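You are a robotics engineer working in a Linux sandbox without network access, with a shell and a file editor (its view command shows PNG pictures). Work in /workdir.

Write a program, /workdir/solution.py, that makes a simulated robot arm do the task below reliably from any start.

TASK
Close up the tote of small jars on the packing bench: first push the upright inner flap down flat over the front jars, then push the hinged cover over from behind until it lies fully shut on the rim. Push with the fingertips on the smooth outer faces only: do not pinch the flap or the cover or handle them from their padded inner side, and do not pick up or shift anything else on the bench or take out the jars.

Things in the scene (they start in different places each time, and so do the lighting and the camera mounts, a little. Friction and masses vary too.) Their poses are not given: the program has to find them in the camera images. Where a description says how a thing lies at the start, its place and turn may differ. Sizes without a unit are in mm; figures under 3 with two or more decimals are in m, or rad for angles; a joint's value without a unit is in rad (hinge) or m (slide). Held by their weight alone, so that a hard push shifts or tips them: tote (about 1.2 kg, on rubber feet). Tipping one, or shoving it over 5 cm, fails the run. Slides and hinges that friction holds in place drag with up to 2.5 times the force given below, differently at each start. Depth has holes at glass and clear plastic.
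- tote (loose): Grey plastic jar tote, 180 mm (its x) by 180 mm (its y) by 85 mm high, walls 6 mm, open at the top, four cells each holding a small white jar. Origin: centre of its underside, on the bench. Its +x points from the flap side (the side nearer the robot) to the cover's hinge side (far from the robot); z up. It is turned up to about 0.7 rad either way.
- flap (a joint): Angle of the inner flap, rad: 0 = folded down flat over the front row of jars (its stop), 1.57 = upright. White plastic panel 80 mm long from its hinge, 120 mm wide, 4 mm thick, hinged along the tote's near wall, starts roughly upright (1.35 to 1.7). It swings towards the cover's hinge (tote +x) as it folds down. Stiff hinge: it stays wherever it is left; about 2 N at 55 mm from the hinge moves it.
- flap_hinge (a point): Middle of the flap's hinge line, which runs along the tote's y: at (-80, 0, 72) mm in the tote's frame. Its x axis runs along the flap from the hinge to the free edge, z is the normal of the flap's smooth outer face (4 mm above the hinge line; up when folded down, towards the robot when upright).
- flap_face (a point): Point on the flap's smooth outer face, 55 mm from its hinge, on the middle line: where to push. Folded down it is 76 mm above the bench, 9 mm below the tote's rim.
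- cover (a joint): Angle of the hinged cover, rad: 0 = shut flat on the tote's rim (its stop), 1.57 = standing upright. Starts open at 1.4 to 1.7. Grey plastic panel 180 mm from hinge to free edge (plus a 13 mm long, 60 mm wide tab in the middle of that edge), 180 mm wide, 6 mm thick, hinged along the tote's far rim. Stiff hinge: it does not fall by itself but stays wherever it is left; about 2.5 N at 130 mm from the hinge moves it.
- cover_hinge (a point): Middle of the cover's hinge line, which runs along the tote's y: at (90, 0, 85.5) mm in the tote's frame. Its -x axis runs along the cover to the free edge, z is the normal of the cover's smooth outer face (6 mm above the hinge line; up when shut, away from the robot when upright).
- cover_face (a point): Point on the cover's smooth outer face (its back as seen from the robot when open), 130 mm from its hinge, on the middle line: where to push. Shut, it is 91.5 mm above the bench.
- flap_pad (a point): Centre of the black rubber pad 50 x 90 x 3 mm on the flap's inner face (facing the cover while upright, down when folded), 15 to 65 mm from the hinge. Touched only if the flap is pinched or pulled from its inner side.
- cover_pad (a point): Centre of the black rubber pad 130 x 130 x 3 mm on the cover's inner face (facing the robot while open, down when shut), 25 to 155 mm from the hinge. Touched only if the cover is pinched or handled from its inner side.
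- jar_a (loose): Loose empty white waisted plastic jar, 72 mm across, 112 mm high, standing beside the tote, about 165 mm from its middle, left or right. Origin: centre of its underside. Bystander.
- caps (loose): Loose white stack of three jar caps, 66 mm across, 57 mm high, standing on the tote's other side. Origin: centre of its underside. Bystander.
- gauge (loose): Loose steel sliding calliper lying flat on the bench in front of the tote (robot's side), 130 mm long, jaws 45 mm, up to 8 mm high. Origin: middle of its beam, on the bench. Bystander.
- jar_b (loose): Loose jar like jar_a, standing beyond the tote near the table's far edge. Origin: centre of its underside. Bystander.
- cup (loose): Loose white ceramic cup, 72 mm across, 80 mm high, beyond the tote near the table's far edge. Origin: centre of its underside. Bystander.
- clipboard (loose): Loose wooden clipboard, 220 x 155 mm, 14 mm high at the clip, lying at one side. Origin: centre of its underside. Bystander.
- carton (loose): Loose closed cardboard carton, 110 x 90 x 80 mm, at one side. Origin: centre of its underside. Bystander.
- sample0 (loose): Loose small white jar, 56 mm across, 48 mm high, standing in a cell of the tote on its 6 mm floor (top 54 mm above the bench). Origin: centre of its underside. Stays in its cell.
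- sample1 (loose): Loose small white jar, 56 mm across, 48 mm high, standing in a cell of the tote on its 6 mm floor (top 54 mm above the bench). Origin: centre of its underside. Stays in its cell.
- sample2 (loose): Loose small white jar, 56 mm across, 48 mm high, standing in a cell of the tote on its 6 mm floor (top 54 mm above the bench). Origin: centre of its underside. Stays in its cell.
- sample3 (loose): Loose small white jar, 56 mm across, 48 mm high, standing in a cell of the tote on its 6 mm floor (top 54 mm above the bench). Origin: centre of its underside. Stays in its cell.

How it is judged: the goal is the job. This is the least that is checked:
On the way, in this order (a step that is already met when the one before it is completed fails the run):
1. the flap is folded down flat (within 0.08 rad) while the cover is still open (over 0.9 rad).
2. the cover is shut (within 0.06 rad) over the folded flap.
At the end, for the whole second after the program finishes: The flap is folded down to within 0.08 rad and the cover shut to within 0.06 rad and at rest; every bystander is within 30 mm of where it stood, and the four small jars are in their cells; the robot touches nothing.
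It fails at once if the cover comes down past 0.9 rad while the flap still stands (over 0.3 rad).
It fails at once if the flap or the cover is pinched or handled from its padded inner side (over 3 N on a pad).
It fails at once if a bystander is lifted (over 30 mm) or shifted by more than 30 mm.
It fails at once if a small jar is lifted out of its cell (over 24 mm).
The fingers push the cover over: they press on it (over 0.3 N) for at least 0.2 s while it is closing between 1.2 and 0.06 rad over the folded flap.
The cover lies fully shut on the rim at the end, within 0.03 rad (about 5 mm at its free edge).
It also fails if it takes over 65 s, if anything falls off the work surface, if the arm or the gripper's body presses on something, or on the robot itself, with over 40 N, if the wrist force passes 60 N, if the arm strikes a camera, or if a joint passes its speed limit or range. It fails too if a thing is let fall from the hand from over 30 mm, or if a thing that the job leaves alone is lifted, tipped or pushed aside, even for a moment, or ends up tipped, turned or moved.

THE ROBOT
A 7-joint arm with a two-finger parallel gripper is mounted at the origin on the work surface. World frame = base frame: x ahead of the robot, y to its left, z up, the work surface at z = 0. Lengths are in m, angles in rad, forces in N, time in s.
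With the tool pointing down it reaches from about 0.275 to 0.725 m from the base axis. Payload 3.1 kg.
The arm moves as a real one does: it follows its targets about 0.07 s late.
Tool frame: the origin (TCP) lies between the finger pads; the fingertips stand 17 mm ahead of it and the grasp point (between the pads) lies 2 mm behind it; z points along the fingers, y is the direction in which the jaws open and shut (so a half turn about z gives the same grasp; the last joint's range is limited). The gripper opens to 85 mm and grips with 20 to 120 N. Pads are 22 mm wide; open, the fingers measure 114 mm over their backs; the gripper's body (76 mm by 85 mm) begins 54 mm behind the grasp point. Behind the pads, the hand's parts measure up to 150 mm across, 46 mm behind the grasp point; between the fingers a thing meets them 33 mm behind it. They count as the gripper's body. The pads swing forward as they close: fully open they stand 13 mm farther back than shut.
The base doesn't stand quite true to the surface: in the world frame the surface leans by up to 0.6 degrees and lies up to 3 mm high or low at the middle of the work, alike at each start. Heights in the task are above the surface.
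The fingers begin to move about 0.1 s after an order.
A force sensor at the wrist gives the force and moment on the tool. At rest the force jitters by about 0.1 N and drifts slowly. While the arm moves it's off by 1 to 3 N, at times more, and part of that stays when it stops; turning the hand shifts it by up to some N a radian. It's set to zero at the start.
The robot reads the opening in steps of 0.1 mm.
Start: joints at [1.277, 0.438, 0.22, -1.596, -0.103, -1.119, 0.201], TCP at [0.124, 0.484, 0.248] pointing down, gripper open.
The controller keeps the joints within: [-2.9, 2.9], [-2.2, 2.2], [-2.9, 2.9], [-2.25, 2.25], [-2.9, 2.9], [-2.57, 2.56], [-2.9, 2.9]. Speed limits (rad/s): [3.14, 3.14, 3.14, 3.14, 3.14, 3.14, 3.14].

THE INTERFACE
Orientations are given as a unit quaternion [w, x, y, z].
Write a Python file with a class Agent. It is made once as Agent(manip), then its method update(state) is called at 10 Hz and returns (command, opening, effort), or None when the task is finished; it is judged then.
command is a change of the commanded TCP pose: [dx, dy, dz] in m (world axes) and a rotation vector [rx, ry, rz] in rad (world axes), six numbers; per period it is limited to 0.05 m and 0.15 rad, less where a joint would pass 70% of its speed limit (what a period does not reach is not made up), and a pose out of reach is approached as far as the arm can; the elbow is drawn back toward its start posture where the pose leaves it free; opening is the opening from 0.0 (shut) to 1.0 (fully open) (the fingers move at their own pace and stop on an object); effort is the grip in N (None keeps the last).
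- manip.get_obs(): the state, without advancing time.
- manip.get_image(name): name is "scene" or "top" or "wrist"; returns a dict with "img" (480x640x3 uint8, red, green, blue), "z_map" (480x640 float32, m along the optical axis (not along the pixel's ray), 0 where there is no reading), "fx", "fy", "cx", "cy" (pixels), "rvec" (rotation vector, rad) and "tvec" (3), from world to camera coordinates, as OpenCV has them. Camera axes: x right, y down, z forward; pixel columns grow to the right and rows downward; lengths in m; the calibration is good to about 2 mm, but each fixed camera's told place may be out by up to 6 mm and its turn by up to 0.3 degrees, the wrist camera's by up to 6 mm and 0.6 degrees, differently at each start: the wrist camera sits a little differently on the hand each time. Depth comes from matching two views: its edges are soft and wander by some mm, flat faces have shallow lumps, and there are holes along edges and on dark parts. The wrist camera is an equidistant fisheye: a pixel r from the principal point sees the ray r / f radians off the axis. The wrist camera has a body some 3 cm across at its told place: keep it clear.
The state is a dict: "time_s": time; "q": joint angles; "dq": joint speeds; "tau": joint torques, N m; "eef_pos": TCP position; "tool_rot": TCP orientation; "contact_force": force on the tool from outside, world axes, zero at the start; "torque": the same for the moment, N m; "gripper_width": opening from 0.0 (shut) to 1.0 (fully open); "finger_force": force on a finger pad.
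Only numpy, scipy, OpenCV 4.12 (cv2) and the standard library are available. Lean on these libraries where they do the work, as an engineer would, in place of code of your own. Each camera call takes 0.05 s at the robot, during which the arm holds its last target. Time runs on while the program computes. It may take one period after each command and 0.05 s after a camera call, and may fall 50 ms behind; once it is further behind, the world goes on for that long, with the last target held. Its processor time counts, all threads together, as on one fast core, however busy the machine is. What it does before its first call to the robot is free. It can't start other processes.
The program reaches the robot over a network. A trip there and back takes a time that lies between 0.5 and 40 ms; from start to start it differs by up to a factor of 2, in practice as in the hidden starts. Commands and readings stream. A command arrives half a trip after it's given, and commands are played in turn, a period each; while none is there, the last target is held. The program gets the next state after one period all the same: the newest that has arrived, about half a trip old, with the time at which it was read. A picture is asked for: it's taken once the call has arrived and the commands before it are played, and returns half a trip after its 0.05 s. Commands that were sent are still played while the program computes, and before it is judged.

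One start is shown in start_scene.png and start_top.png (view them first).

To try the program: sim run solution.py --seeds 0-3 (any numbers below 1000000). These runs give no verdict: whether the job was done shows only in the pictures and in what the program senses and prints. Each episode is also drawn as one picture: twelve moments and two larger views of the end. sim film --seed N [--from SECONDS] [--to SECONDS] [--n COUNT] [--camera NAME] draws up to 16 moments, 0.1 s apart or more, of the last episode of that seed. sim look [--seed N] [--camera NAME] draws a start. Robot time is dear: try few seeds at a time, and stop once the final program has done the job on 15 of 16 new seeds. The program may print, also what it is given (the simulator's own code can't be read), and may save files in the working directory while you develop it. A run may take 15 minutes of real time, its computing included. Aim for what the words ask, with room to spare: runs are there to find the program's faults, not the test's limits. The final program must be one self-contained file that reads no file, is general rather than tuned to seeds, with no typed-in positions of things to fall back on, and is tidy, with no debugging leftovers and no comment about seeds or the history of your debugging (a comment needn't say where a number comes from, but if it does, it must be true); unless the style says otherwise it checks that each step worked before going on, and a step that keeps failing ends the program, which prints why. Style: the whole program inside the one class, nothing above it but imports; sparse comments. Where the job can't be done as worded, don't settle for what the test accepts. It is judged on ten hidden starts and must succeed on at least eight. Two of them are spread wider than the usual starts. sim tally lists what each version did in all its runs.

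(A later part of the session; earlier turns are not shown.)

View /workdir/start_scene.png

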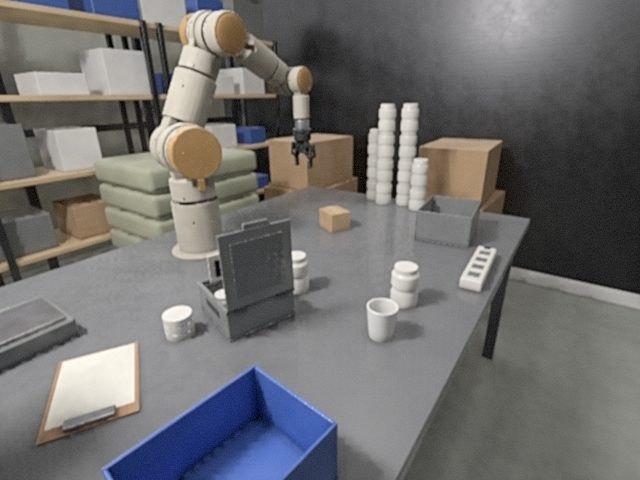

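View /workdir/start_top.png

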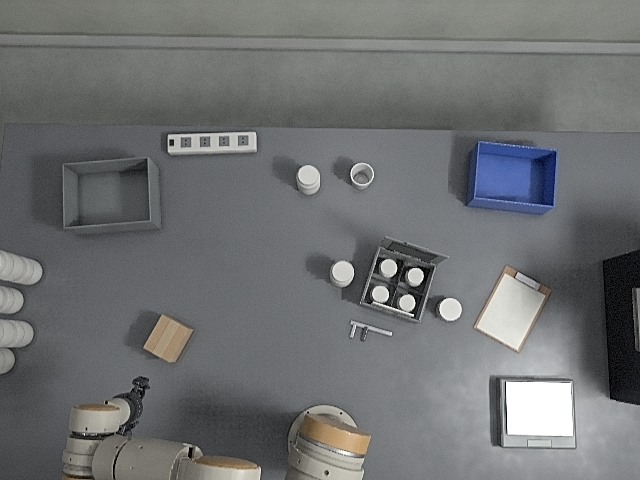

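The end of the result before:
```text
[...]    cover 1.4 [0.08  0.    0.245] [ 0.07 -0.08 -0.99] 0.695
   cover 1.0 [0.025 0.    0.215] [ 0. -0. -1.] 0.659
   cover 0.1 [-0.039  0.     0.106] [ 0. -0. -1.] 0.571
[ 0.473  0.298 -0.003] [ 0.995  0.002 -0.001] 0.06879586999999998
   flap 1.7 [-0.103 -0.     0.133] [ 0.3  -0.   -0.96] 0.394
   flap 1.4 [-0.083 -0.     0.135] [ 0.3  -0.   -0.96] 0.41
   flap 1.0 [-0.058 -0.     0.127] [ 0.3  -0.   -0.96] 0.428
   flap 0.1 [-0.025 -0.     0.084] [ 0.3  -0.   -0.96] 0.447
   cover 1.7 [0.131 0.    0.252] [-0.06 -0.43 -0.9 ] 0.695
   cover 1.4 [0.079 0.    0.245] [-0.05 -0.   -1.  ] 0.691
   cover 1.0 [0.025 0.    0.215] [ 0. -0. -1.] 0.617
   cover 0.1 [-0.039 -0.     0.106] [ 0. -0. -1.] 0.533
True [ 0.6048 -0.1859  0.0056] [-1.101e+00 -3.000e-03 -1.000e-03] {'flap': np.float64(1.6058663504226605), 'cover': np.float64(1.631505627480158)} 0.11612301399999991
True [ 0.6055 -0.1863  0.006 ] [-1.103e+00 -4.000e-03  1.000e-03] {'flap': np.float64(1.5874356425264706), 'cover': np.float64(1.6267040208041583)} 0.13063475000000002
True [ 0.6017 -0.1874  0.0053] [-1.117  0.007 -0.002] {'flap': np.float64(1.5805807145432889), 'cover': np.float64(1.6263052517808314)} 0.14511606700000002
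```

```bash
cd /workdir; mkdir -p logs; cat > mkdev.sh <<'E'
cat solution.py > dev.py
cat >> dev.py <<'F'

import pickle
Base = Agent
class Agent(Base):
    def __init__(s, m):
        class W:
            def get_image(_, n):
                d = m.get_image(n); s.ims.append((n, s.state, d)); return d
        s.ims = []; s.log = []
        super().__init__(W())
    def update(s, st):
        r = super().update(st)
        s.log.append(dict(st, target=s.target, frame=s.frame, zero=s.force_zero, angle=dict(s.angle)))
        if r is None:
            name = "logs/%d_%d.pkl" % tuple(s.log[0]['frame'][0][:2] * 1000)
            pickle.dump((s.log, s.ims), open(name, 'wb')); print(name)
        return r
F
E
cat > show.py <<'E'
import pickle,sys,numpy as np
from scipy.spatial.transform import Rotation as R
np.set_printoptions(suppress=True,linewidth=200)
log,ims=pickle.load(open(sys.argv[1],'rb'))
st=int(sys.argv[2]) if len(sys.argv)>2 else 2
for s in log[::st]:
    if s['target'] is None: continue
    o,T=s['frame']; r=R.from_quat(s['tool_rot'],scalar_first=True); tip=s['eef_pos']+r.apply([0,0,.017])
    print('%.1f'%s['time_s'],(T.inv().apply(tip-o)*1000).round(1),(T.inv().apply(s['target'][0]-o)*1000).round(1),'F',T.inv().apply(s['contact_force']-s['zero']).round(1),'ax',(T.inv()*r).apply([0,0,1]).round(2)[:2],s['q'].round(2))
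E
sh mkdev.sh; sim run dev.py --seeds 0; sim run dev.py --seeds 3
```

```text
seed 0: ran (26.12 s, 0.32 s of it while the program computed)
  peaks (forces smoothed over 0.04 s; joint_speed as a share of its limit): {'wrist_N': 23.45, 'joint_speed': 0.28}
  printed:
    4.0 s: tote at [ 0.605 -0.186  0.006], turned -1.102; flap 1.584, cover 1.627
    12.9 s: tote at [ 0.605 -0.186  0.006], turned -1.104; flap -0.006, cover 1.633
    24.7 s: tote at [ 0.595 -0.166  0.006], turned -1.103; cover 0.000
    done: flap folded, cover shut
    logs/617_-192.pkl
seed 0 drawn, picture: /workdir/pics/film_7_0.png
1 run
seed 3: ran (26.82 s, 0.3 s of it while the program computed)
  peaks (forces smoothed over 0.04 s; joint_speed as a share of its limit): {'wrist_N': 23.95, 'joint_speed': 0.34}
  printed:
    4.2 s: tote at [ 0.546 -0.229  0.005], turned -0.243; flap 1.467, cover 1.538
    12.8 s: tote at [ 0.546 -0.229  0.005], turned -0.246; flap -0.001, cover 1.541
    25.4 s: tote at [ 0.546 -0.229  0.005], turned -0.246; cover 0.003
    done: flap folded, cover shut
    logs/552_-237.pkl
seed 3 drawn, picture: /workdir/pics/film_8_3.png
1 run
```

```bash
cd /workdir; python3 show.py logs/617_-192.pkl 1 | sed -n '55,230p'
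```

```bash
cd /workdir; python3 show.py logs/552_-237.pkl 2 | sed -n '28,120p'
```

View /workdir/pics/film_7_0.png

```text
6.0 [-115.1   -1.5  162.9] [-115.1   -0.2  151.4] F [0.6 0.3 0.4] ax [ 0.3 -0. ] [ 0.2   0.65 -0.12 -1.64 -0.31 -0.77  1.43]
6.1 [-115.1   -1.3  156. ] [-115.2   -0.1  144.3] F [ 0.  -0.3  0.3] ax [ 0.3 -0. ] [ 0.2   0.66 -0.11 -1.65 -0.32 -0.75  1.44]
6.2 [-115.2   -1.2  149. ] [-115.3   -0.1  139.1] F [ 0.1 -0.5  0.3] ax [ 0.29 -0.  ] [ 0.2   0.67 -0.11 -1.66 -0.32 -0.74  1.45]
6.3 [-115.4   -1.2  142. ] [-115.3   -0.   135.6] F [ 0.4 -0.3  0. ] ax [ 0.29 -0.  ] [ 0.2   0.68 -0.11 -1.66 -0.33 -0.72  1.45]
6.4 [-115.6   -1.3  136.9] [-115.4   -0.   133.8] F [ 0.1 -0.1 -0.4] ax [ 0.29 -0.  ] [ 0.2   0.69 -0.11 -1.67 -0.33 -0.71  1.46]
6.5 [-115.6   -1.1  133.8] [-115.4   -0.   133.8] F [ 0.4 -0.3 -0. ] ax [ 0.29 -0.  ] [ 0.19  0.69 -0.11 -1.67 -0.33 -0.7   1.46]
6.6 [-115.6   -1.1  132.5] [-115.4   -0.   133.8] F [0.4 0.1 0. ] ax [ 0.29 -0.  ] [ 0.19  0.7  -0.11 -1.67 -0.34 -0.7   1.47]
6.7 [-115.5   -1.1  132.2] [-115.4   -0.   133.8] F [0.2 0.1 0.2] ax [ 0.29 -0.  ] [ 0.19  0.7  -0.11 -1.67 -0.34 -0.7   1.47]
6.8 [-115.6   -1.3  131.7] [-113.9   -1.2  131.9] F [0. 0. 0.] ax [ 0.29 -0.  ] [ 0.19  0.7  -0.1  -1.68 -0.34 -0.7   1.47]
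6.9 [-115.6   -1.4  131.2] [-110.4   -0.9  132.3] F [-0.4 -0.2 -0.1] ax [ 0.29 -0.  ] [ 0.19  0.7  -0.1  -1.68 -0.34 -0.7   1.47]
7.0 [-114.1   -1.8  130.9] [-105.2   -0.6  132.9] F [-0.1 -0.1  0.1] ax [ 0.29 -0.  ] [ 0.18  0.7  -0.1  -1.68 -0.35 -0.7   1.47]
7.1 [-110.9   -3.1  130.4] [-98.3  -0.2 133.7] F [-0.7 -0.7  0.2] ax [ 0.29 -0.01] [ 0.17  0.7  -0.09 -1.68 -0.35 -0.7   1.47]
7.2 [-104.9   -1.1  132.2] [-91.4   0.  134.5] F [-0.5  0.3 -0.7] ax [ 0.29 -0.  ] [ 0.16  0.7  -0.09 -1.67 -0.35 -0.7   1.46]
7.3 [-97.2   0.  134.6] [-84.4  -0.  134.6] F [0.7 0.5 0. ] ax [0.3 0. ] [ 0.14  0.7  -0.08 -1.66 -0.36 -0.7   1.45]
7.4 [-90.3   0.3 136.2] [-77.4   0.  133.9] F [-2.9 -0.5 -2.6] ax [0.3 0. ] [ 0.12  0.7  -0.07 -1.65 -0.36 -0.71  1.44]
7.5 [-83.2   0.8 137.7] [-70.6   0.  132.4] F [-2.7 -0.4 -1.3] ax [0.3  0.01] [ 0.11  0.7  -0.07 -1.64 -0.36 -0.71  1.43]
7.6 [-75.5   0.8 136.9] [-64.   -0.  130.2] F [-1.9 -1.4  2.3] ax [0.3 0. ] [ 0.09  0.7  -0.06 -1.62 -0.37 -0.72  1.42]
7.7 [-68.8   0.9 134.6] [-57.7  -0.  127.2] F [-2.2 -0.   2.7] ax [0.3 0. ] [ 0.07  0.71 -0.05 -1.62 -0.37 -0.72  1.41]
7.8 [-62.6   0.4 131.5] [-51.8  -0.  123.5] F [-1.6  1.2  2.9] ax [0.3 0. ] [ 0.06  0.72 -0.05 -1.61 -0.37 -0.71  1.4 ]
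7.9 [-56.7  -0.8 128. ] [-46.4   0.  119.1] F [-1.9  1.   3. ] ax [ 0.3 -0. ] [ 0.04  0.73 -0.04 -1.6  -0.38 -0.71  1.39]
8.0 [-50.6  -1.  124. ] [-41.5  -0.  114.2] F [-1.1 -0.2  3.1] ax [ 0.3 -0. ] [ 0.03  0.74 -0.04 -1.59 -0.38 -0.71  1.39]
8.1 [-45.1  -0.9 119.4] [-37.1   0.  108.7] F [-0.5 -1.2  3.5] ax [ 0.3 -0. ] [ 0.02  0.75 -0.04 -1.59 -0.39 -0.7   1.38]
8.2 [-40.3  -0.7 114.2] [-33.   0. 103.] F [-0.2 -0.7  3.7] ax [ 0.3 -0. ] [ 0.01  0.76 -0.03 -1.58 -0.39 -0.69  1.38]
8.3 [-36.1  -0.4 108.7] [-29.7   0.   96.9] F [ 0.4 -1.2  4.2] ax [ 0.3 -0. ] [ 0.    0.77 -0.03 -1.58 -0.4  -0.68  1.38]
8.4 [-32.1  -0.2 103. ] [-27.6   0.   92.1] F [ 0.7 -1.6  3.5] ax [0.3 0. ] [-0.01  0.79 -0.03 -1.57 -0.4  -0.67  1.38]
8.5 [-28.8  -0.2  96.9] [-26.4   0.   88.9] F [ 1.2 -0.4  2.9] ax [0.3 0. ] [-0.01  0.8  -0.03 -1.57 -0.4  -0.66  1.38]
8.6 [-27.2  -0.1  92.1] [-25.8  -0.   87.2] F [ 1.9 -0.9  2.7] ax [0.3 0. ] [-0.01  0.81 -0.03 -1.57 -0.41 -0.65  1.38]
8.7 [-26.3   0.   89.1] [-25.8  -0.   86.5] F [ 1.5 -0.4  2.9] ax [0.3 0. ] [-0.02  0.81 -0.03 -1.57 -0.41 -0.65  1.38]
8.8 [-25.9   0.   87.9] [-25.8  -0.   85.8] F [ 0.8 -1.4  3. ] ax [0.3 0. ] [-0.02  0.82 -0.03 -1.57 -0.41 -0.64  1.38]
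8.9 [-25.8   0.1  87.6] [-25.8  -0.   85.1] F [ 0.1 -2.5  3. ] ax [0.3 0. ] [-0.02  0.82 -0.03 -1.57 -0.41 -0.64  1.38]
9.0 [-25.7   0.6  87.2] [-25.8  -0.   84.4] F [-0.4 -2.6  3. ] ax [0.3 0. ] [-0.02  0.82 -0.03 -1.57 -0.41 -0.64  1.38]
9.1 [-25.5   0.9  86.6] [-25.8  -0.   83.7] F [-0.3 -2.4  3. ] ax [0.3 0. ] [-0.02  0.82 -0.03 -1.57 -0.41 -0.64  1.39]
9.2 [-25.4   1.2  86. ] [-25.8  -0.   83. ] F [-0.3 -2.6  2.8] ax [0.3 0. ] [-0.02  0.82 -0.03 -1.57 -0.41 -0.64  1.39]
9.3 [-25.3   1.5  85.4] [-25.8  -0.   82.3] F [-0.2 -2.4  3. ] ax [0.3 0. ] [-0.02  0.82 -0.03 -1.57 -0.42 -0.64  1.39]
9.4 [-25.1   1.7  84.8] [-25.8  -0.   81.6] F [ 0.3 -2.6  3.5] ax [0.3 0. ] [-0.02  0.82 -0.03 -1.57 -0.42 -0.63  1.39]
9.5 [-24.9   1.6  84. ] [-25.8  -0.   80.9] F [ 1.6 -0.8  3. ] ax [0.3 0. ] [-0.02  0.82 -0.03 -1.57 -0.42 -0.63  1.39]
9.6 [-24.9   1.5  83.3] [-25.8  -0.   80.2] F [2.8 0.1 3.8] ax [0.3 0. ] [-0.02  0.83 -0.03 -1.57 -0.42 -0.63  1.39]
9.7 [-25.2   1.4  82.4] [-25.8  -0.   79.5] F [2.4 0.5 3.7] ax [0.3 0. ] [-0.02  0.83 -0.03 -1.57 -0.42 -0.63  1.39]
9.8 [-25.4   1.2  81.4] [-25.8  -0.   78.8] F [2.5 1.2 3.8] ax [0.3 0. ] [-0.02  0.83 -0.03 -1.57 -0.42 -0.63  1.39]
9.9 [-25.6   1.   80.6] [-25.8  -0.   78.1] F [2.3 1.4 3.5] ax [0.3 0. ] [-0.02  0.83 -0.03 -1.58 -0.42 -0.63  1.39]
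10.0 [-25.8   0.9  79.7] [-25.8  -0.   77.4] F [2.3 1.4 3.6] ax [0.3 0. ] [-0.02  0.83 -0.03 -1.58 -0.42 -0.63  1.4 ]
10.1 [-25.9   0.8  78.9] [-25.8  -0.   76.7] F [2.4 1.5 3.5] ax [0.3 0. ] [-0.02  0.83 -0.03 -1.58 -0.42 -0.62  1.4 ]
10.2 [-26.    0.7  78.1] [-25.8  -0.   76. ] F [2.6 1.2 3.8] ax [0.3 0. ] [-0.02  0.83 -0.03 -1.58 -0.42 -0.62  1.4 ]
10.3 [-26.    0.6  77.3] [-25.8  -0.   75.3] F [3.1 1.1 3.4] ax [0.3 0. ] [-0.02  0.83 -0.03 -1.58 -0.42 -0.62  1.4 ]
10.4 [-26.1   0.6  76.6] [-25.8  -0.   74.6] F [2.7 0.9 3.6] ax [0.29 0.  ] [-0.02  0.84 -0.03 -1.58 -0.42 -0.62  1.4 ]
10.5 [-26.    0.5  75.9] [-25.8  -0.   73.9] F [2.4 1.6 3.4] ax [0.29 0.  ] [-0.02  0.84 -0.03 -1.58 -0.42 -0.62  1.4 ]
10.6 [-25.8   0.5  75.4] [-25.8  -0.   73.2] F [-0.2  1.5  7. ] ax [0.3 0. ] [-0.02  0.84 -0.03 -1.58 -0.42 -0.62  1.4 ]
10.7 [-25.7   0.6  75.2] [-26.1  -0.   74.8] F [-3.6  0.8 13.1] ax [0.3 0. ] [-0.02  0.84 -0.03 -1.58 -0.42 -0.62  1.4 ]
10.8 [-25.7   0.6  75. ] [-26.7  -0.   78.1] F [-5.5  0.3 16.7] ax [0.3 0. ] [-0.02  0.84 -0.03 -1.58 -0.42 -0.62  1.4 ]
10.9 [-25.7   0.6  75. ] [-27.6  -0.   83. ] F [-5.4  0.4 16.6] ax [0.3 0. ] [-0.02  0.84 -0.03 -1.58 -0.42 -0.62  1.4 ]
11.0 [-25.9  -0.1  75.8] [-28.5  -0.   88. ] F [0.9 2.4 0.7] ax [0.3 0. ] [-0.02  0.84 -0.03 -1.58 -0.42 -0.62  1.4 ]
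11.1 [-25.9  -3.8  80.2] [-29.1  -0.   91.2] F [ 0.2 -1.2 -0.2] ax [ 0.3  -0.01] [-0.02  0.83 -0.03 -1.58 -0.42 -0.63  1.4 ]
11.2 [-27.4  -2.2  86.9] [-29.4  -0.   92.9] F [-0.6  0.2 -0. ] ax [ 0.3 -0. ] [-0.02  0.81 -0.03 -1.58 -0.42 -0.64  1.39]
11.3 [-28.1  -1.7  91.5] [-30.4  -0.   98.4] F [-0.1 -0.4 -0.1] ax [ 0.3 -0. ] [-0.02  0.8  -0.03 -1.58 -0.42 -0.65  1.39]
11.4 [-29.   -1.8  93.4] [-32.4  -0.  109.5] F [ 0.6  0.1 -1.4] ax [ 0.3 -0. ] [-0.02  0.8  -0.02 -1.58 -0.42 -0.65  1.39]
11.5 [-30.8  -2.7  98.7] [-35.5  -0.  126.2] F [ 0.9  0.3 -1.5] ax [ 0.29 -0.  ] [-0.02  0.79 -0.02 -1.58 -0.41 -0.67  1.39]
11.6 [-33.1  -3.3 110.7] [-39.5  -0.  148.4] F [ 1.1 -0.3  0.4] ax [ 0.29 -0.01] [-0.02  0.77 -0.01 -1.58 -0.41 -0.7   1.38]
11.7 [-36.1  -2.2 129.3] [-43.6  -0.  170.6] F [ 2.1  0.2 -0.4] ax [ 0.29 -0.  ] [-0.02  0.73 -0.01 -1.57 -0.4  -0.73  1.37]
11.8 [-40.1  -2.1 152.1] [-47.7  -0.  192.8] F [ 0.5 -0.8  0.4] ax [ 0.3 -0. ] [-0.02  0.69  0.01 -1.56 -0.39 -0.78  1.36]
11.9 [-44.   -1.7 175.3] [-51.7  -0.  215. ] F [ 0.9  0.6 -0.4] ax [ 0.3 -0. ] [-0.01  0.65  0.02 -1.55 -0.38 -0.83  1.35]
12.0 [-48.1  -1.8 197.5] [-55.8  -0.  237.3] F [ 0.2 -0.5 -0.7] ax [ 0.3 -0. ] [-0.01  0.62  0.03 -1.53 -0.37 -0.89  1.33]
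12.1 [-52.2  -2.  219.7] [-59.8  -0.  259.5] F [ 0.6  0.3 -0.8] ax [ 0.3 -0. ] [-0.01  0.58  0.04 -1.51 -0.37 -0.94  1.32]
12.2 [-56.3  -2.  242. ] [-63.9  -0.  281.7] F [-0.5  0.3 -0.5] ax [ 0.3 -0. ] [-0.01  0.55  0.05 -1.49 -0.36 -1.    1.31]
12.3 [-60.6  -1.9 264.2] [-67.    0.  298.3] F [-0.5  0.3 -0. ] ax [ 0.3 -0. ] [-0.01  0.53  0.06 -1.46 -0.36 -1.05  1.3 ]
12.4 [-64.7  -1.3 286.3] [-69.   -0.  309.4] F [-1.1 -0.9  1.2] ax [0.3 0. ] [-0.01  0.5   0.08 -1.43 -0.35 -1.11  1.3 ]
12.5 [-68.   -0.4 303. ] [-70.   0. 315.] F [-0.7  0.3  0.9] ax [0.3 0. ] [-0.01  0.48  0.09 -1.4  -0.35 -1.15  1.29]
12.6 [-70.6   0.2 313.3] [-70.   0. 315.] F [-0.6 -0.4  0.7] ax [0.3 0. ] [-0.01  0.47  0.1  -1.39 -0.35 -1.18  1.29]
12.7 [-72.3   1.4 317.3] [-70.   0. 315.] F [-0.1 -0.1  0.7] ax [0.3 0. ] [-0.01  0.47  0.1  -1.38 -0.35 -1.19  1.28]
12.8 [-72.4   1.4 316.5] [-70.   0. 315.] F [-0.1 -0.1 -0.5] ax [0.29 0.  ] [-0.02  0.47  0.1  -1.38 -0.35 -1.19  1.28]
12.9 [-70.9   1.1 316.7] [-65.1   1.1 316.6] F [0. 0. 0.] ax [0.29 0.  ] [-0.02  0.47  0.11 -1.38 -0.35 -1.19  1.28]
13.3 [-69.5   0.7 316.6] [-53.5   1.  316.4] F [-2.   0.5 -0.4] ax [0.29 0.  ] [-0.02  0.47  0.11 -1.38 -0.35 -1.19  1.29]
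13.4 [-63.6  -2.2 314.8] [-36.1   0.9 316.1] F [-1.4 -0.4 -1.3] ax [0.29 0.01] [-0.05  0.47  0.11 -1.38 -0.34 -1.19  1.26]
13.5 [-51.5  -2.1 314.3] [-12.9   0.8 315.8] F [-1.8 -0.6  0.2] ax [0.27 0.04] [-0.09  0.47  0.13 -1.37 -0.32 -1.17  1.22]
13.6 [-33.5  -2.2 315.6] [ 10.3   0.7 315.4] F [-2.  -0.4 -1.1] ax [0.25 0.08] [-0.16  0.47  0.14 -1.35 -0.27 -1.15  1.15]
13.7 [ -9.6  -2.7 316.9] [ 33.5   0.5 315.1] F [ 0.  -0.2 -0.2] ax [0.22 0.13] [-0.24  0.48  0.17 -1.31 -0.22 -1.14  1.07]
13.8 [ 14.5  -3.9 316.4] [ 56.7   0.4 314.7] F [-0.5 -1.2  1.1] ax [0.19 0.17] [-0.33  0.49  0.2  -1.27 -0.17 -1.13  0.99]
13.9 [ 39.   -2.6 316.1] [ 80.    0.3 314.4] F [-0.3 -0.7 -0.4] ax [0.17 0.23] [-0.41  0.51  0.24 -1.22 -0.11 -1.13  0.92]
14.0 [ 62.3  -2.8 315.7] [103.2   0.2 314. ] F [-0.9 -1.1  1. ] ax [0.14 0.27] [-0.5   0.54  0.28 -1.16 -0.07 -1.15  0.85]
14.1 [ 85.6  -3.2 315.1] [120.6   0.1 313.8] F [-1.2  0.7  0.5] ax [0.11 0.32] [-0.58  0.58  0.33 -1.1  -0.03 -1.18  0.79]
14.2 [109.1  -4.1 314.2] [132.2   0.  313.6] F [-0.1  0.5  0.5] ax [0.08 0.36] [-0.65  0.62  0.38 -1.02 -0.   -1.21  0.74]
14.3 [127.4  -5.8 312.8] [138.    0.  313.5] F [ 1.7 -0.4 -0.6] ax [0.06 0.4 ] [-0.7   0.66  0.43 -0.96  0.01 -1.24  0.72]
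14.4 [138.4  -5.9 312. ] [138.    0.  313.5] F [ 0.7 -0.  -0.3] ax [0.04 0.42] [-0.74  0.68  0.46 -0.92  0.02 -1.27  0.7 ]
14.5 [142.8  -5.1 311.8] [138.    0.  313.5] F [ 1.1  0.1 -0.2] ax [0.04 0.43] [-0.75  0.7   0.48 -0.9   0.02 -1.28  0.69]
14.6 [140.9  -1.5 313.1] [138.    0.  313.5] F [0.  0.7 0.4] ax [0.03 0.43] [-0.75  0.7   0.48 -0.9   0.02 -1.28  0.69]
14.7 [139.2  -0.1 311.8] [139.2  -0.1 309.9] F [0. 0. 0.] ax [0.03 0.43] [-0.75  0.7   0.49 -0.9   0.01 -1.28  0.69]
14.8 [137.8   0.5 310.6] [139.1  -0.1 306.1] F [-0.5  0.9  0.9] ax [0.03 0.43] [-0.75  0.7   0.49 -0.91  0.01 -1.28  0.7 ]
14.9 [137.4  -0.4 308.8] [139.   -0.  300.3] F [-0.3  0.1 -0.3] ax [0.02 0.43] [-0.76  0.7   0.5  -0.91  0.01 -1.28  0.7 ]
15.0 [138.4  -0.8 307.9] [138.8  -0.  292.6] F [-0.3  0.3  0.7] ax [0.02 0.43] [-0.76  0.7   0.51 -0.92  0.   -1.28  0.7 ]
15.1 [139.3  -0.7 304.9] [138.7  -0.  285. ] F [-0.6  0.3  1.8] ax [0.02 0.43] [-0.77  0.7   0.51 -0.92  0.   -1.27  0.69]
15.2 [139.   -0.9 295. ] [138.5  -0.  277.3] F [-1.2  0.3  0.3] ax [0.01 0.43] [-0.77  0.71  0.52 -0.93  0.   -1.27  0.69]
15.3 [138.8  -1.3 285. ] [138.4  -0.  269.6] F [-0.3  0.5 -0.1] ax [-0.    0.43] [-0.78  0.72  0.53 -0.93  0.   -1.26  0.68]
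15.4 [138.8  -1.2 276.9] [138.2  -0.  261.9] F [0.2 0.5 0.1] ax [-0.01  0.43] [-0.79  0.73  0.53 -0.94  0.   -1.26  0.68]
15.5 [138.7  -1.1 269.3] [138.1  -0.  256.2] F [-0.3  0.4  0.2] ax [-0.02  0.43] [-0.79  0.75  0.54 -0.94 -0.   -1.25  0.67]
15.6 [138.5  -1.1 261.5] [138.   -0.  252.3] F [0.3 0.7 0.1] ax [-0.03  0.43] [-0.8   0.76  0.55 -0.94 -0.   -1.25  0.67]
15.7 [138.4  -1.2 255.6] [138.    0.  250.4] F [ 0.1  1.  -0.2] ax [-0.03  0.43] [-0.8   0.76  0.55 -0.94 -0.   -1.25  0.66]
15.8 [138.4  -1.1 252.4] [138.    0.  250.4] F [-0.   0.6  0.1] ax [-0.04  0.43] [-0.8   0.77  0.56 -0.94 -0.01 -1.25  0.66]
15.9 [138.4  -1.  251. ] [138.    0.  250.4] F [-0.4  0.6  0.1] ax [-0.04  0.43] [-0.81  0.77  0.56 -0.95 -0.01 -1.25  0.66]
16.0 [138.4  -0.9 250.9] [138.    0.  250.4] F [-0.4  0.6  0.3] ax [-0.04  0.43] [-0.81  0.77  0.56 -0.95 -0.01 -1.24  0.66]
16.1 [138.1  -0.9 250.3] [136.4  -0.8 250.4] F [0. 0. 0.] ax [-0.04  0.43] [-0.81  0.77  0.57 -0.95 -0.01 -1.24  0.66]
16.2 [138.   -0.9 250.1] [132.9  -0.7 250.7] F [-0.  -0.3  0.2] ax [-0.04  0.43] [-0.81  0.77  0.57 -0.95 -0.02 -1.24  0.67]
16.3 [137.3  -0.1 249.9] [127.7  -0.4 251. ] F [ 0.3 -0.1  0.2] ax [-0.04  0.43] [-0.81  0.77  0.57 -0.95 -0.02 -1.24  0.67]
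16.4 [133.8  -0.8 249.3] [120.8  -0.1 251.5] F [ 0.7 -0.3  0. ] ax [-0.05  0.43] [-0.82  0.77  0.58 -0.95 -0.02 -1.25  0.67]
16.5 [128.   -1.2 249.3] [113.9  -0.  251.4] F [-0.  -0.5  0. ] ax [-0.07  0.43] [-0.82  0.77  0.59 -0.96 -0.01 -1.27  0.67]
16.6 [121.8  -0.8 251.1] [106.9   0.  250.8] F [ 3.8  0.8 -0.7] ax [-0.09  0.43] [-0.82  0.77  0.6  -0.96 -0.   -1.28  0.67]
16.7 [115.9  -2.  251.9] [102.3   0.  250.1] F [ 3.5  0.8 -0.5] ax [-0.1   0.42] [-0.82  0.76  0.6  -0.96 -0.   -1.3   0.68]
16.8 [110.4  -4.1 251.3] [ 97.7  -0.  249.4] F [ 3.7 -1.4 -1.7] ax [-0.11  0.41] [-0.82  0.76  0.6  -0.96 -0.01 -1.31  0.7 ]
16.9 [104.1  -2.  250.9] [ 93.2  -0.  248.5] F [ 4.1 -0.1 -1.4] ax [-0.1   0.37] [-0.78  0.75  0.59 -0.96 -0.05 -1.32  0.73]
17.0 [ 97.2   0.7 250.8] [ 88.8  -0.  247.5] F [ 2.8 -0.9  1.9] ax [-0.08  0.33] [-0.75  0.75  0.58 -0.97 -0.08 -1.33  0.77]
17.1 [ 93.8   0.8 250.7] [ 84.5  -0.  246.5] F [ 5.3 -1.   4. ] ax [-0.07  0.3 ] [-0.71  0.74  0.56 -0.97 -0.12 -1.33  0.8 ]
17.2 [ 89.4   0.7 249.9] [ 80.2  -0.  245.2] F [ 4.1 -0.8  4.5] ax [-0.05  0.26] [-0.68  0.74  0.55 -0.97 -0.15 -1.34  0.83]
17.3 [ 84.9   0.7 248.6] [ 75.9   0.  244. ] F [ 4.4 -1.1  4.3] ax [-0.03  0.22] [-0.65  0.74  0.53 -0.97 -0.19 -1.35  0.87]
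17.4 [ 80.5   0.7 247.3] [ 69.4   0.  241.6] F [ 4.3 -0.9  3.5] ax [-0.01  0.18] [-0.61  0.74  0.52 -0.98 -0.22 -1.36  0.9 ]
17.5 [ 75.7   0.7 247.1] [ 63.  -0. 239.] F [ 4.5 -1.7  1.9] ax [0.01 0.14] [-0.58  0.74  0.51 -0.98 -0.26 -1.37  0.93]
17.6 [ 69.2   0.8 246.7] [ 56.6  -0.  236.2] F [ 2.5 -2.   1.4] ax [0.02 0.11] [-0.55  0.74  0.5  -0.98 -0.28 -1.38  0.96]
17.7 [ 62.6   1.4 244.2] [ 50.5  -0.  233. ] F [ 3.  -1.3  4.8] ax [0.02 0.08] [-0.53  0.74  0.49 -0.98 -0.3  -1.4   0.98]
17.8 [ 55.8   1.4 239.1] [ 44.4  -0.  229.5] F [3.2 0.  4.4] ax [0.01 0.06] [-0.52  0.75  0.49 -0.99 -0.31 -1.41  0.99]
17.9 [ 50.    0.4 234.4] [ 38.5  -0.  225.8] F [3.1 0.9 4.8] ax [0.01 0.04] [-0.5   0.76  0.49 -0.99 -0.32 -1.42  1.01]
18.0 [ 43.9  -0.  230.3] [ 32.9  -0.  221.8] F [2.4 0.1 5.8] ax [0.   0.02] [-0.49  0.77  0.48 -0.99 -0.33 -1.43  1.02]
18.1 [ 37.6   0.3 226.1] [ 27.4   0.  217.5] F [3.1 0.6 5.8] ax [0. 0.] [-0.47  0.77  0.48 -0.99 -0.33 -1.44  1.03]
18.2 [ 31.9  -1.7 219.6] [ 22.1   0.  213. ] F [3.3 1.  5.5] ax [-0.   -0.01] [-0.47  0.77  0.47 -1.02 -0.33 -1.43  1.04]
18.3 [ 25.8  -3.1 212.8] [ 17.1   0.  208.2] F [2.4 0.1 5.2] ax [-0.   -0.01] [-0.46  0.76  0.46 -1.05 -0.32 -1.4   1.05]
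18.4 [ 21.   -3.  209.6] [ 12.3   0.  203.2] F [ 2.3 -0.3  6.8] ax [-0.   -0.01] [-0.45  0.76  0.45 -1.07 -0.31 -1.38  1.05]
18.5 [ 16.1  -2.8 205.4] [  7.8  -0.  197.9] F [ 1.8 -0.2  5.6] ax [-0.   -0.01] [-0.45  0.75  0.44 -1.1  -0.31 -1.36  1.06]
18.6 [ 11.1  -2.8 200.2] [  3.4   0.  192.5] F [ 1.  -0.3  6.5] ax [-0.   -0.01] [-0.44  0.75  0.43 -1.12 -0.3  -1.34  1.06]
18.7 [  6.5  -2.7 194.9] [ -0.5   0.  186.7] F [ 1.4 -0.2  5.8] ax [-0.   -0.01] [-0.43  0.74  0.42 -1.15 -0.3  -1.32  1.07]
18.8 [  2.1  -2.7 189.5] [ -4.2   0.  180.8] F [ 1.  -0.4  6.7] ax [-0.   -0.01] [-0.43  0.74  0.41 -1.17 -0.29 -1.29  1.07]
18.9 [ -1.9  -2.6 183.7] [ -7.6   0.  174.8] F [-0.2  0.   6.1] ax [-0.   -0.01] [-0.42  0.74  0.4  -1.19 -0.29 -1.27  1.08]
19.0 [ -5.7  -2.6 177.8] [-10.7  -0.  168.6] F [-0.  -0.1  6. ] ax [-0.   -0.01] [-0.41  0.74  0.4  -1.21 -0.28 -1.25  1.08]
19.1 [ -9.   -2.5 172.4] [-14.9  -0.  163. ] F [-0.2 -0.9  6.4] ax [-0.   -0.01] [-0.41  0.74  0.39 -1.23 -0.28 -1.23  1.09]
19.2 [-12.1  -2.4 167.2] [-18.9  -0.  157.3] F [-0.  -0.5  7. ] ax [-0.   -0.01] [-0.4   0.74  0.38 -1.24 -0.28 -1.21  1.09]
19.3 [-16.4  -2.4 161.6] [-22.5   0.  151.4] F [-1.3 -1.1  6.4] ax [-0.   -0.01] [-0.39  0.74  0.38 -1.26 -0.28 -1.19  1.1 ]
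19.4 [-20.5  -2.3 156.2] [-25.9   0.  145.3] F [-1.1 -0.8  5.8] ax [-0.   -0.01] [-0.39  0.74  0.37 -1.28 -0.27 -1.17  1.1 ]
19.5 [-23.9  -2.3 151.3] [-28.8   0.  139. ] F [-1.4 -1.7  5.9] ax [-0.   -0.01] [-0.38  0.74  0.36 -1.3  -0.27 -1.16  1.11]
19.6 [-26.8  -2.2 146.8] [-31.4  -0.  132.6] F [-1.2 -2.   6.5] ax [ 0.   -0.01] [-0.37  0.74  0.35 -1.31 -0.27 -1.14  1.11]
19.7 [-29.8  -2.1 140.6] [-33.8   0.  126. ] F [-2.3 -1.5  5.6] ax [ 0.   -0.01] [-0.37  0.74  0.35 -1.33 -0.27 -1.12  1.12]
19.8 [-32.6  -2.  134. ] [-35.7   0.  119.4] F [-2.1 -1.5  6.1] ax [ 0.   -0.01] [-0.36  0.75  0.34 -1.34 -0.27 -1.1   1.12]
19.9 [-35.   -1.9 127.3] [-37.3   0.  112.6] F [-2.3 -2.1  5.3] ax [ 0.   -0.01] [-0.36  0.75  0.34 -1.35 -0.27 -1.08  1.13]
20.0 [-37.2  -1.8 120.6] [-38.3   0.  107.5] F [-2.7 -1.6  6. ] ax [-0.   -0.01] [-0.35  0.76  0.33 -1.36 -0.27 -1.06  1.13]
20.1 [-39.1  -1.8 113.8] [-38.8   0.  104. ] F [-2.8 -0.9  4.4] ax [-0.   -0.01] [-0.35  0.77  0.33 -1.37 -0.27 -1.05  1.13]
20.2 [-40.1  -1.7 108.5] [-39.1  -0.  102.3] F [-2.8 -2.2  5. ] ax [-0.   -0.01] [-0.34  0.77  0.32 -1.38 -0.27 -1.04  1.13]
20.3 [-39.8  -1.2 105. ] [-39.1  -0.  101.6] F [-2.8 -2.   4.8] ax [-0. -0.] [-0.34  0.78  0.32 -1.38 -0.27 -1.02  1.13]
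20.4 [-39.5  -0.9 103.3] [-39.1  -0.  100.9] F [-3.1 -2.3  5. ] ax [ 0. -0.] [-0.34  0.78  0.32 -1.38 -0.27 -1.02  1.13]
20.5 [-39.   -0.6 102.7] [-39.1  -0.  100.2] F [-3.3 -2.1  5. ] ax [ 0. -0.] [-0.34  0.78  0.32 -1.38 -0.27 -1.02  1.13]
20.6 [-38.8  -0.4 102.1] [-39.1  -0.   99.5] F [-3.4 -2.2  5. ] ax [ 0. -0.] [-0.34  0.78  0.32 -1.38 -0.27 -1.02  1.13]
20.7 [-38.8  -0.4 101.2] [-39.1  -0.   98.8] F [-3.2 -2.1  4.7] ax [ 0. -0.] [-0.34  0.79  0.31 -1.38 -0.27 -1.01  1.13]
20.8 [-38.7  -0.2 100.5] [-39.1  -0.   98.1] F [-3.2 -2.6  4.8] ax [ 0. -0.] [-0.34  0.79  0.31 -1.38 -0.27 -1.01  1.13]
20.9 [-38.7  -0.2  99.8] [-39.1  -0.   97.4] F [-3.4 -2.7  4.9] ax [0. 0.] [-0.34  0.79  0.31 -1.38 -0.27 -1.01  1.13]
21.0 [-38.8  -0.1  99. ] [-39.1  -0.   96.7] F [-2.7 -2.4  4.7] ax [0. 0.] [-0.34  0.79  0.31 -1.38 -0.27 -1.01  1.13]
21.1 [-38.9  -0.1  98.2] [-39.1  -0.   96. ] F [-3.  -2.4  4.9] ax [0. 0.] [-0.34  0.79  0.31 -1.38 -0.26 -1.01  1.13]
21.2 [-39.   -0.1  97.5] [-39.1  -0.   95.3] F [-3.3 -2.4  5. ] ax [0. 0.] [-0.34  0.79  0.31 -1.38 -0.26 -1.01  1.13]
21.3 [-39.   -0.1  96.8] [-39.1  -0.   94.6] F [-3.4 -2.3  4.9] ax [0. 0.] [-0.34  0.79  0.31 -1.38 -0.26 -1.    1.13]
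21.4 [-39.   -0.   96.1] [-39.1  -0.   93.9] F [-3.5 -2.5  5.1] ax [0. 0.] [-0.34  0.79  0.31 -1.38 -0.26 -1.    1.13]
21.5 [-39.    0.   95.4] [-39.1  -0.   93.2] F [-3.5 -2.4  4.7] ax [0. 0.] [-0.34  0.79  0.31 -1.38 -0.26 -1.    1.13]
21.6 [-39.    0.   94.7] [-39.1  -0.   92.5] F [-4.  -2.1  4.6] ax [0. 0.] [-0.34  0.8   0.31 -1.38 -0.26 -1.    1.13]
21.7 [-39.    0.1  94. ] [-39.1  -0.   91.8] F [-3.9 -2.   4.6] ax [0. 0.] [-0.34  0.8   0.31 -1.38 -0.26 -1.    1.13]
21.8 [-39.    0.1  93.3] [-39.1  -0.   91.1] F [-4.3 -1.7  4.9] ax [0. 0.] [-0.34  0.8   0.31 -1.38 -0.26 -1.    1.13]
21.9 [-38.9   0.1  92.6] [-39.1  -0.   90.4] F [-3.9 -1.6  5.1] ax [0. 0.] [-0.33  0.8   0.3  -1.38 -0.26 -0.99  1.13]
22.0 [-38.9   0.1  91.9] [-39.1  -0.   89.7] F [-4.3 -1.7  4.9] ax [0. 0.] [-0.33  0.8   0.3  -1.38 -0.26 -0.99  1.13]
22.1 [-39.    0.1  91.2] [-39.1  -0.   89. ] F [-3.8 -1.5  5.1] ax [0. 0.] [-0.33  0.8   0.3  -1.38 -0.26 -0.99  1.13]
22.2 [-39.    0.1  90.5] [-39.1  -0.   88.3] F [-4.2 -1.5  4.6] ax [0. 0.] [-0.33  0.8   0.3  -1.38 -0.26 -0.99  1.13]
22.3 [-39.1   0.1  89.8] [-39.1  -0.   87.6] F [-4.5 -1.4  5. ] ax [0. 0.] [-0.33  0.8   0.3  -1.38 -0.26 -0.99  1.13]
22.4 [-39.1   0.1  89.1] [-39.1  -0.   86.9] F [-5.1 -1.2  5. ] ax [0. 0.] [-0.33  0.8   0.3  -1.38 -0.26 -0.99  1.13]
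22.5 [-39.1   0.1  88.8] [-39.1  -0.   86.2] F [-6.9 -2.2 11.4] ax [0. 0.] [-0.33  0.8   0.3  -1.38 -0.26 -0.99  1.13]
22.6 [-39.1   0.1  88.7] [-39.   -0.   87.9] F [-8.8 -3.2 18.3] ax [0. 0.] [-0.33  0.81  0.3  -1.38 -0.26 -0.99  1.13]
22.7 [-39.1   0.2  88.7] [-38.7  -0.   91.2] F [-9.8 -3.9 21.5] ax [0. 0.] [-0.33  0.81  0.3  -1.38 -0.26 -0.99  1.13]
22.8 [-39.1   0.2  88.7] [-38.3  -0.   96.2] F [-8.6 -3.9 21.3] ax [0. 0.] [-0.33  0.81  0.3  -1.38 -0.26 -0.99  1.13]
22.9 [-39.2   0.   88.8] [-37.9  -0.  101.2] F [-1.4  2.4  9.5] ax [ 0. -0.] [-0.33  0.81  0.3  -1.38 -0.26 -0.99  1.13]
23.0 [-40.1  -2.7  90.9] [-37.7  -0.  104.5] F [-0.4 -0.9 -1. ] ax [-0.   -0.01] [-0.33  0.8   0.3  -1.38 -0.26 -1.    1.13]
23.1 [-39.5  -1.2  98.2] [-37.6  -0.  106.2] F [-0.5 -0.7  1.2] ax [-0. -0.] [-0.33  0.79  0.3  -1.37 -0.26 -1.01  1.13]
23.2 [-39.2   1.2 104.1] [-38.5  -0.  112. ] F [-0.8 -0.1  0.4] ax [ 0. -0.] [-0.33  0.79  0.3  -1.37 -0.26 -1.02  1.12]
23.3 [-38.6   0.6 106.5] [-40.3  -0.  123.6] F [ 0.1 -0.7 -0.6] ax [ 0. -0.] [-0.33  0.78  0.3  -1.37 -0.26 -1.03  1.12]
23.4 [-37.    1.9 113.8] [-43.  -0. 141.] F [0.3 1.6 0.1] ax [0.01 0.01] [-0.33  0.77  0.3  -1.37 -0.26 -1.03  1.13]
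23.5 [-38.3  -0.2 126.7] [-46.6  -0.  164.2] F [ 1.4 -0.7 -0.8] ax [0.03 0.  ] [-0.32  0.74  0.29 -1.38 -0.26 -1.03  1.14]
23.6 [-42.4  -0.1 145.2] [-50.2  -0.  187.4] F [ 0.4  1.4 -0.5] ax [0.05 0.  ] [-0.29  0.71  0.28 -1.4  -0.26 -1.04  1.16]
23.7 [-46.3   0.6 169.3] [-53.8  -0.  210.6] F [-1.8 -2.  -0.2] ax [0.09 0.  ] [-0.26  0.66  0.26 -1.41 -0.27 -1.05  1.18]
23.8 [-50.3   1.1 193.6] [-57.4  -0.  233.8] F [-1.6  0.1  1.4] ax [0.12 0.01] [-0.23  0.62  0.24 -1.42 -0.28 -1.06  1.2 ]
```

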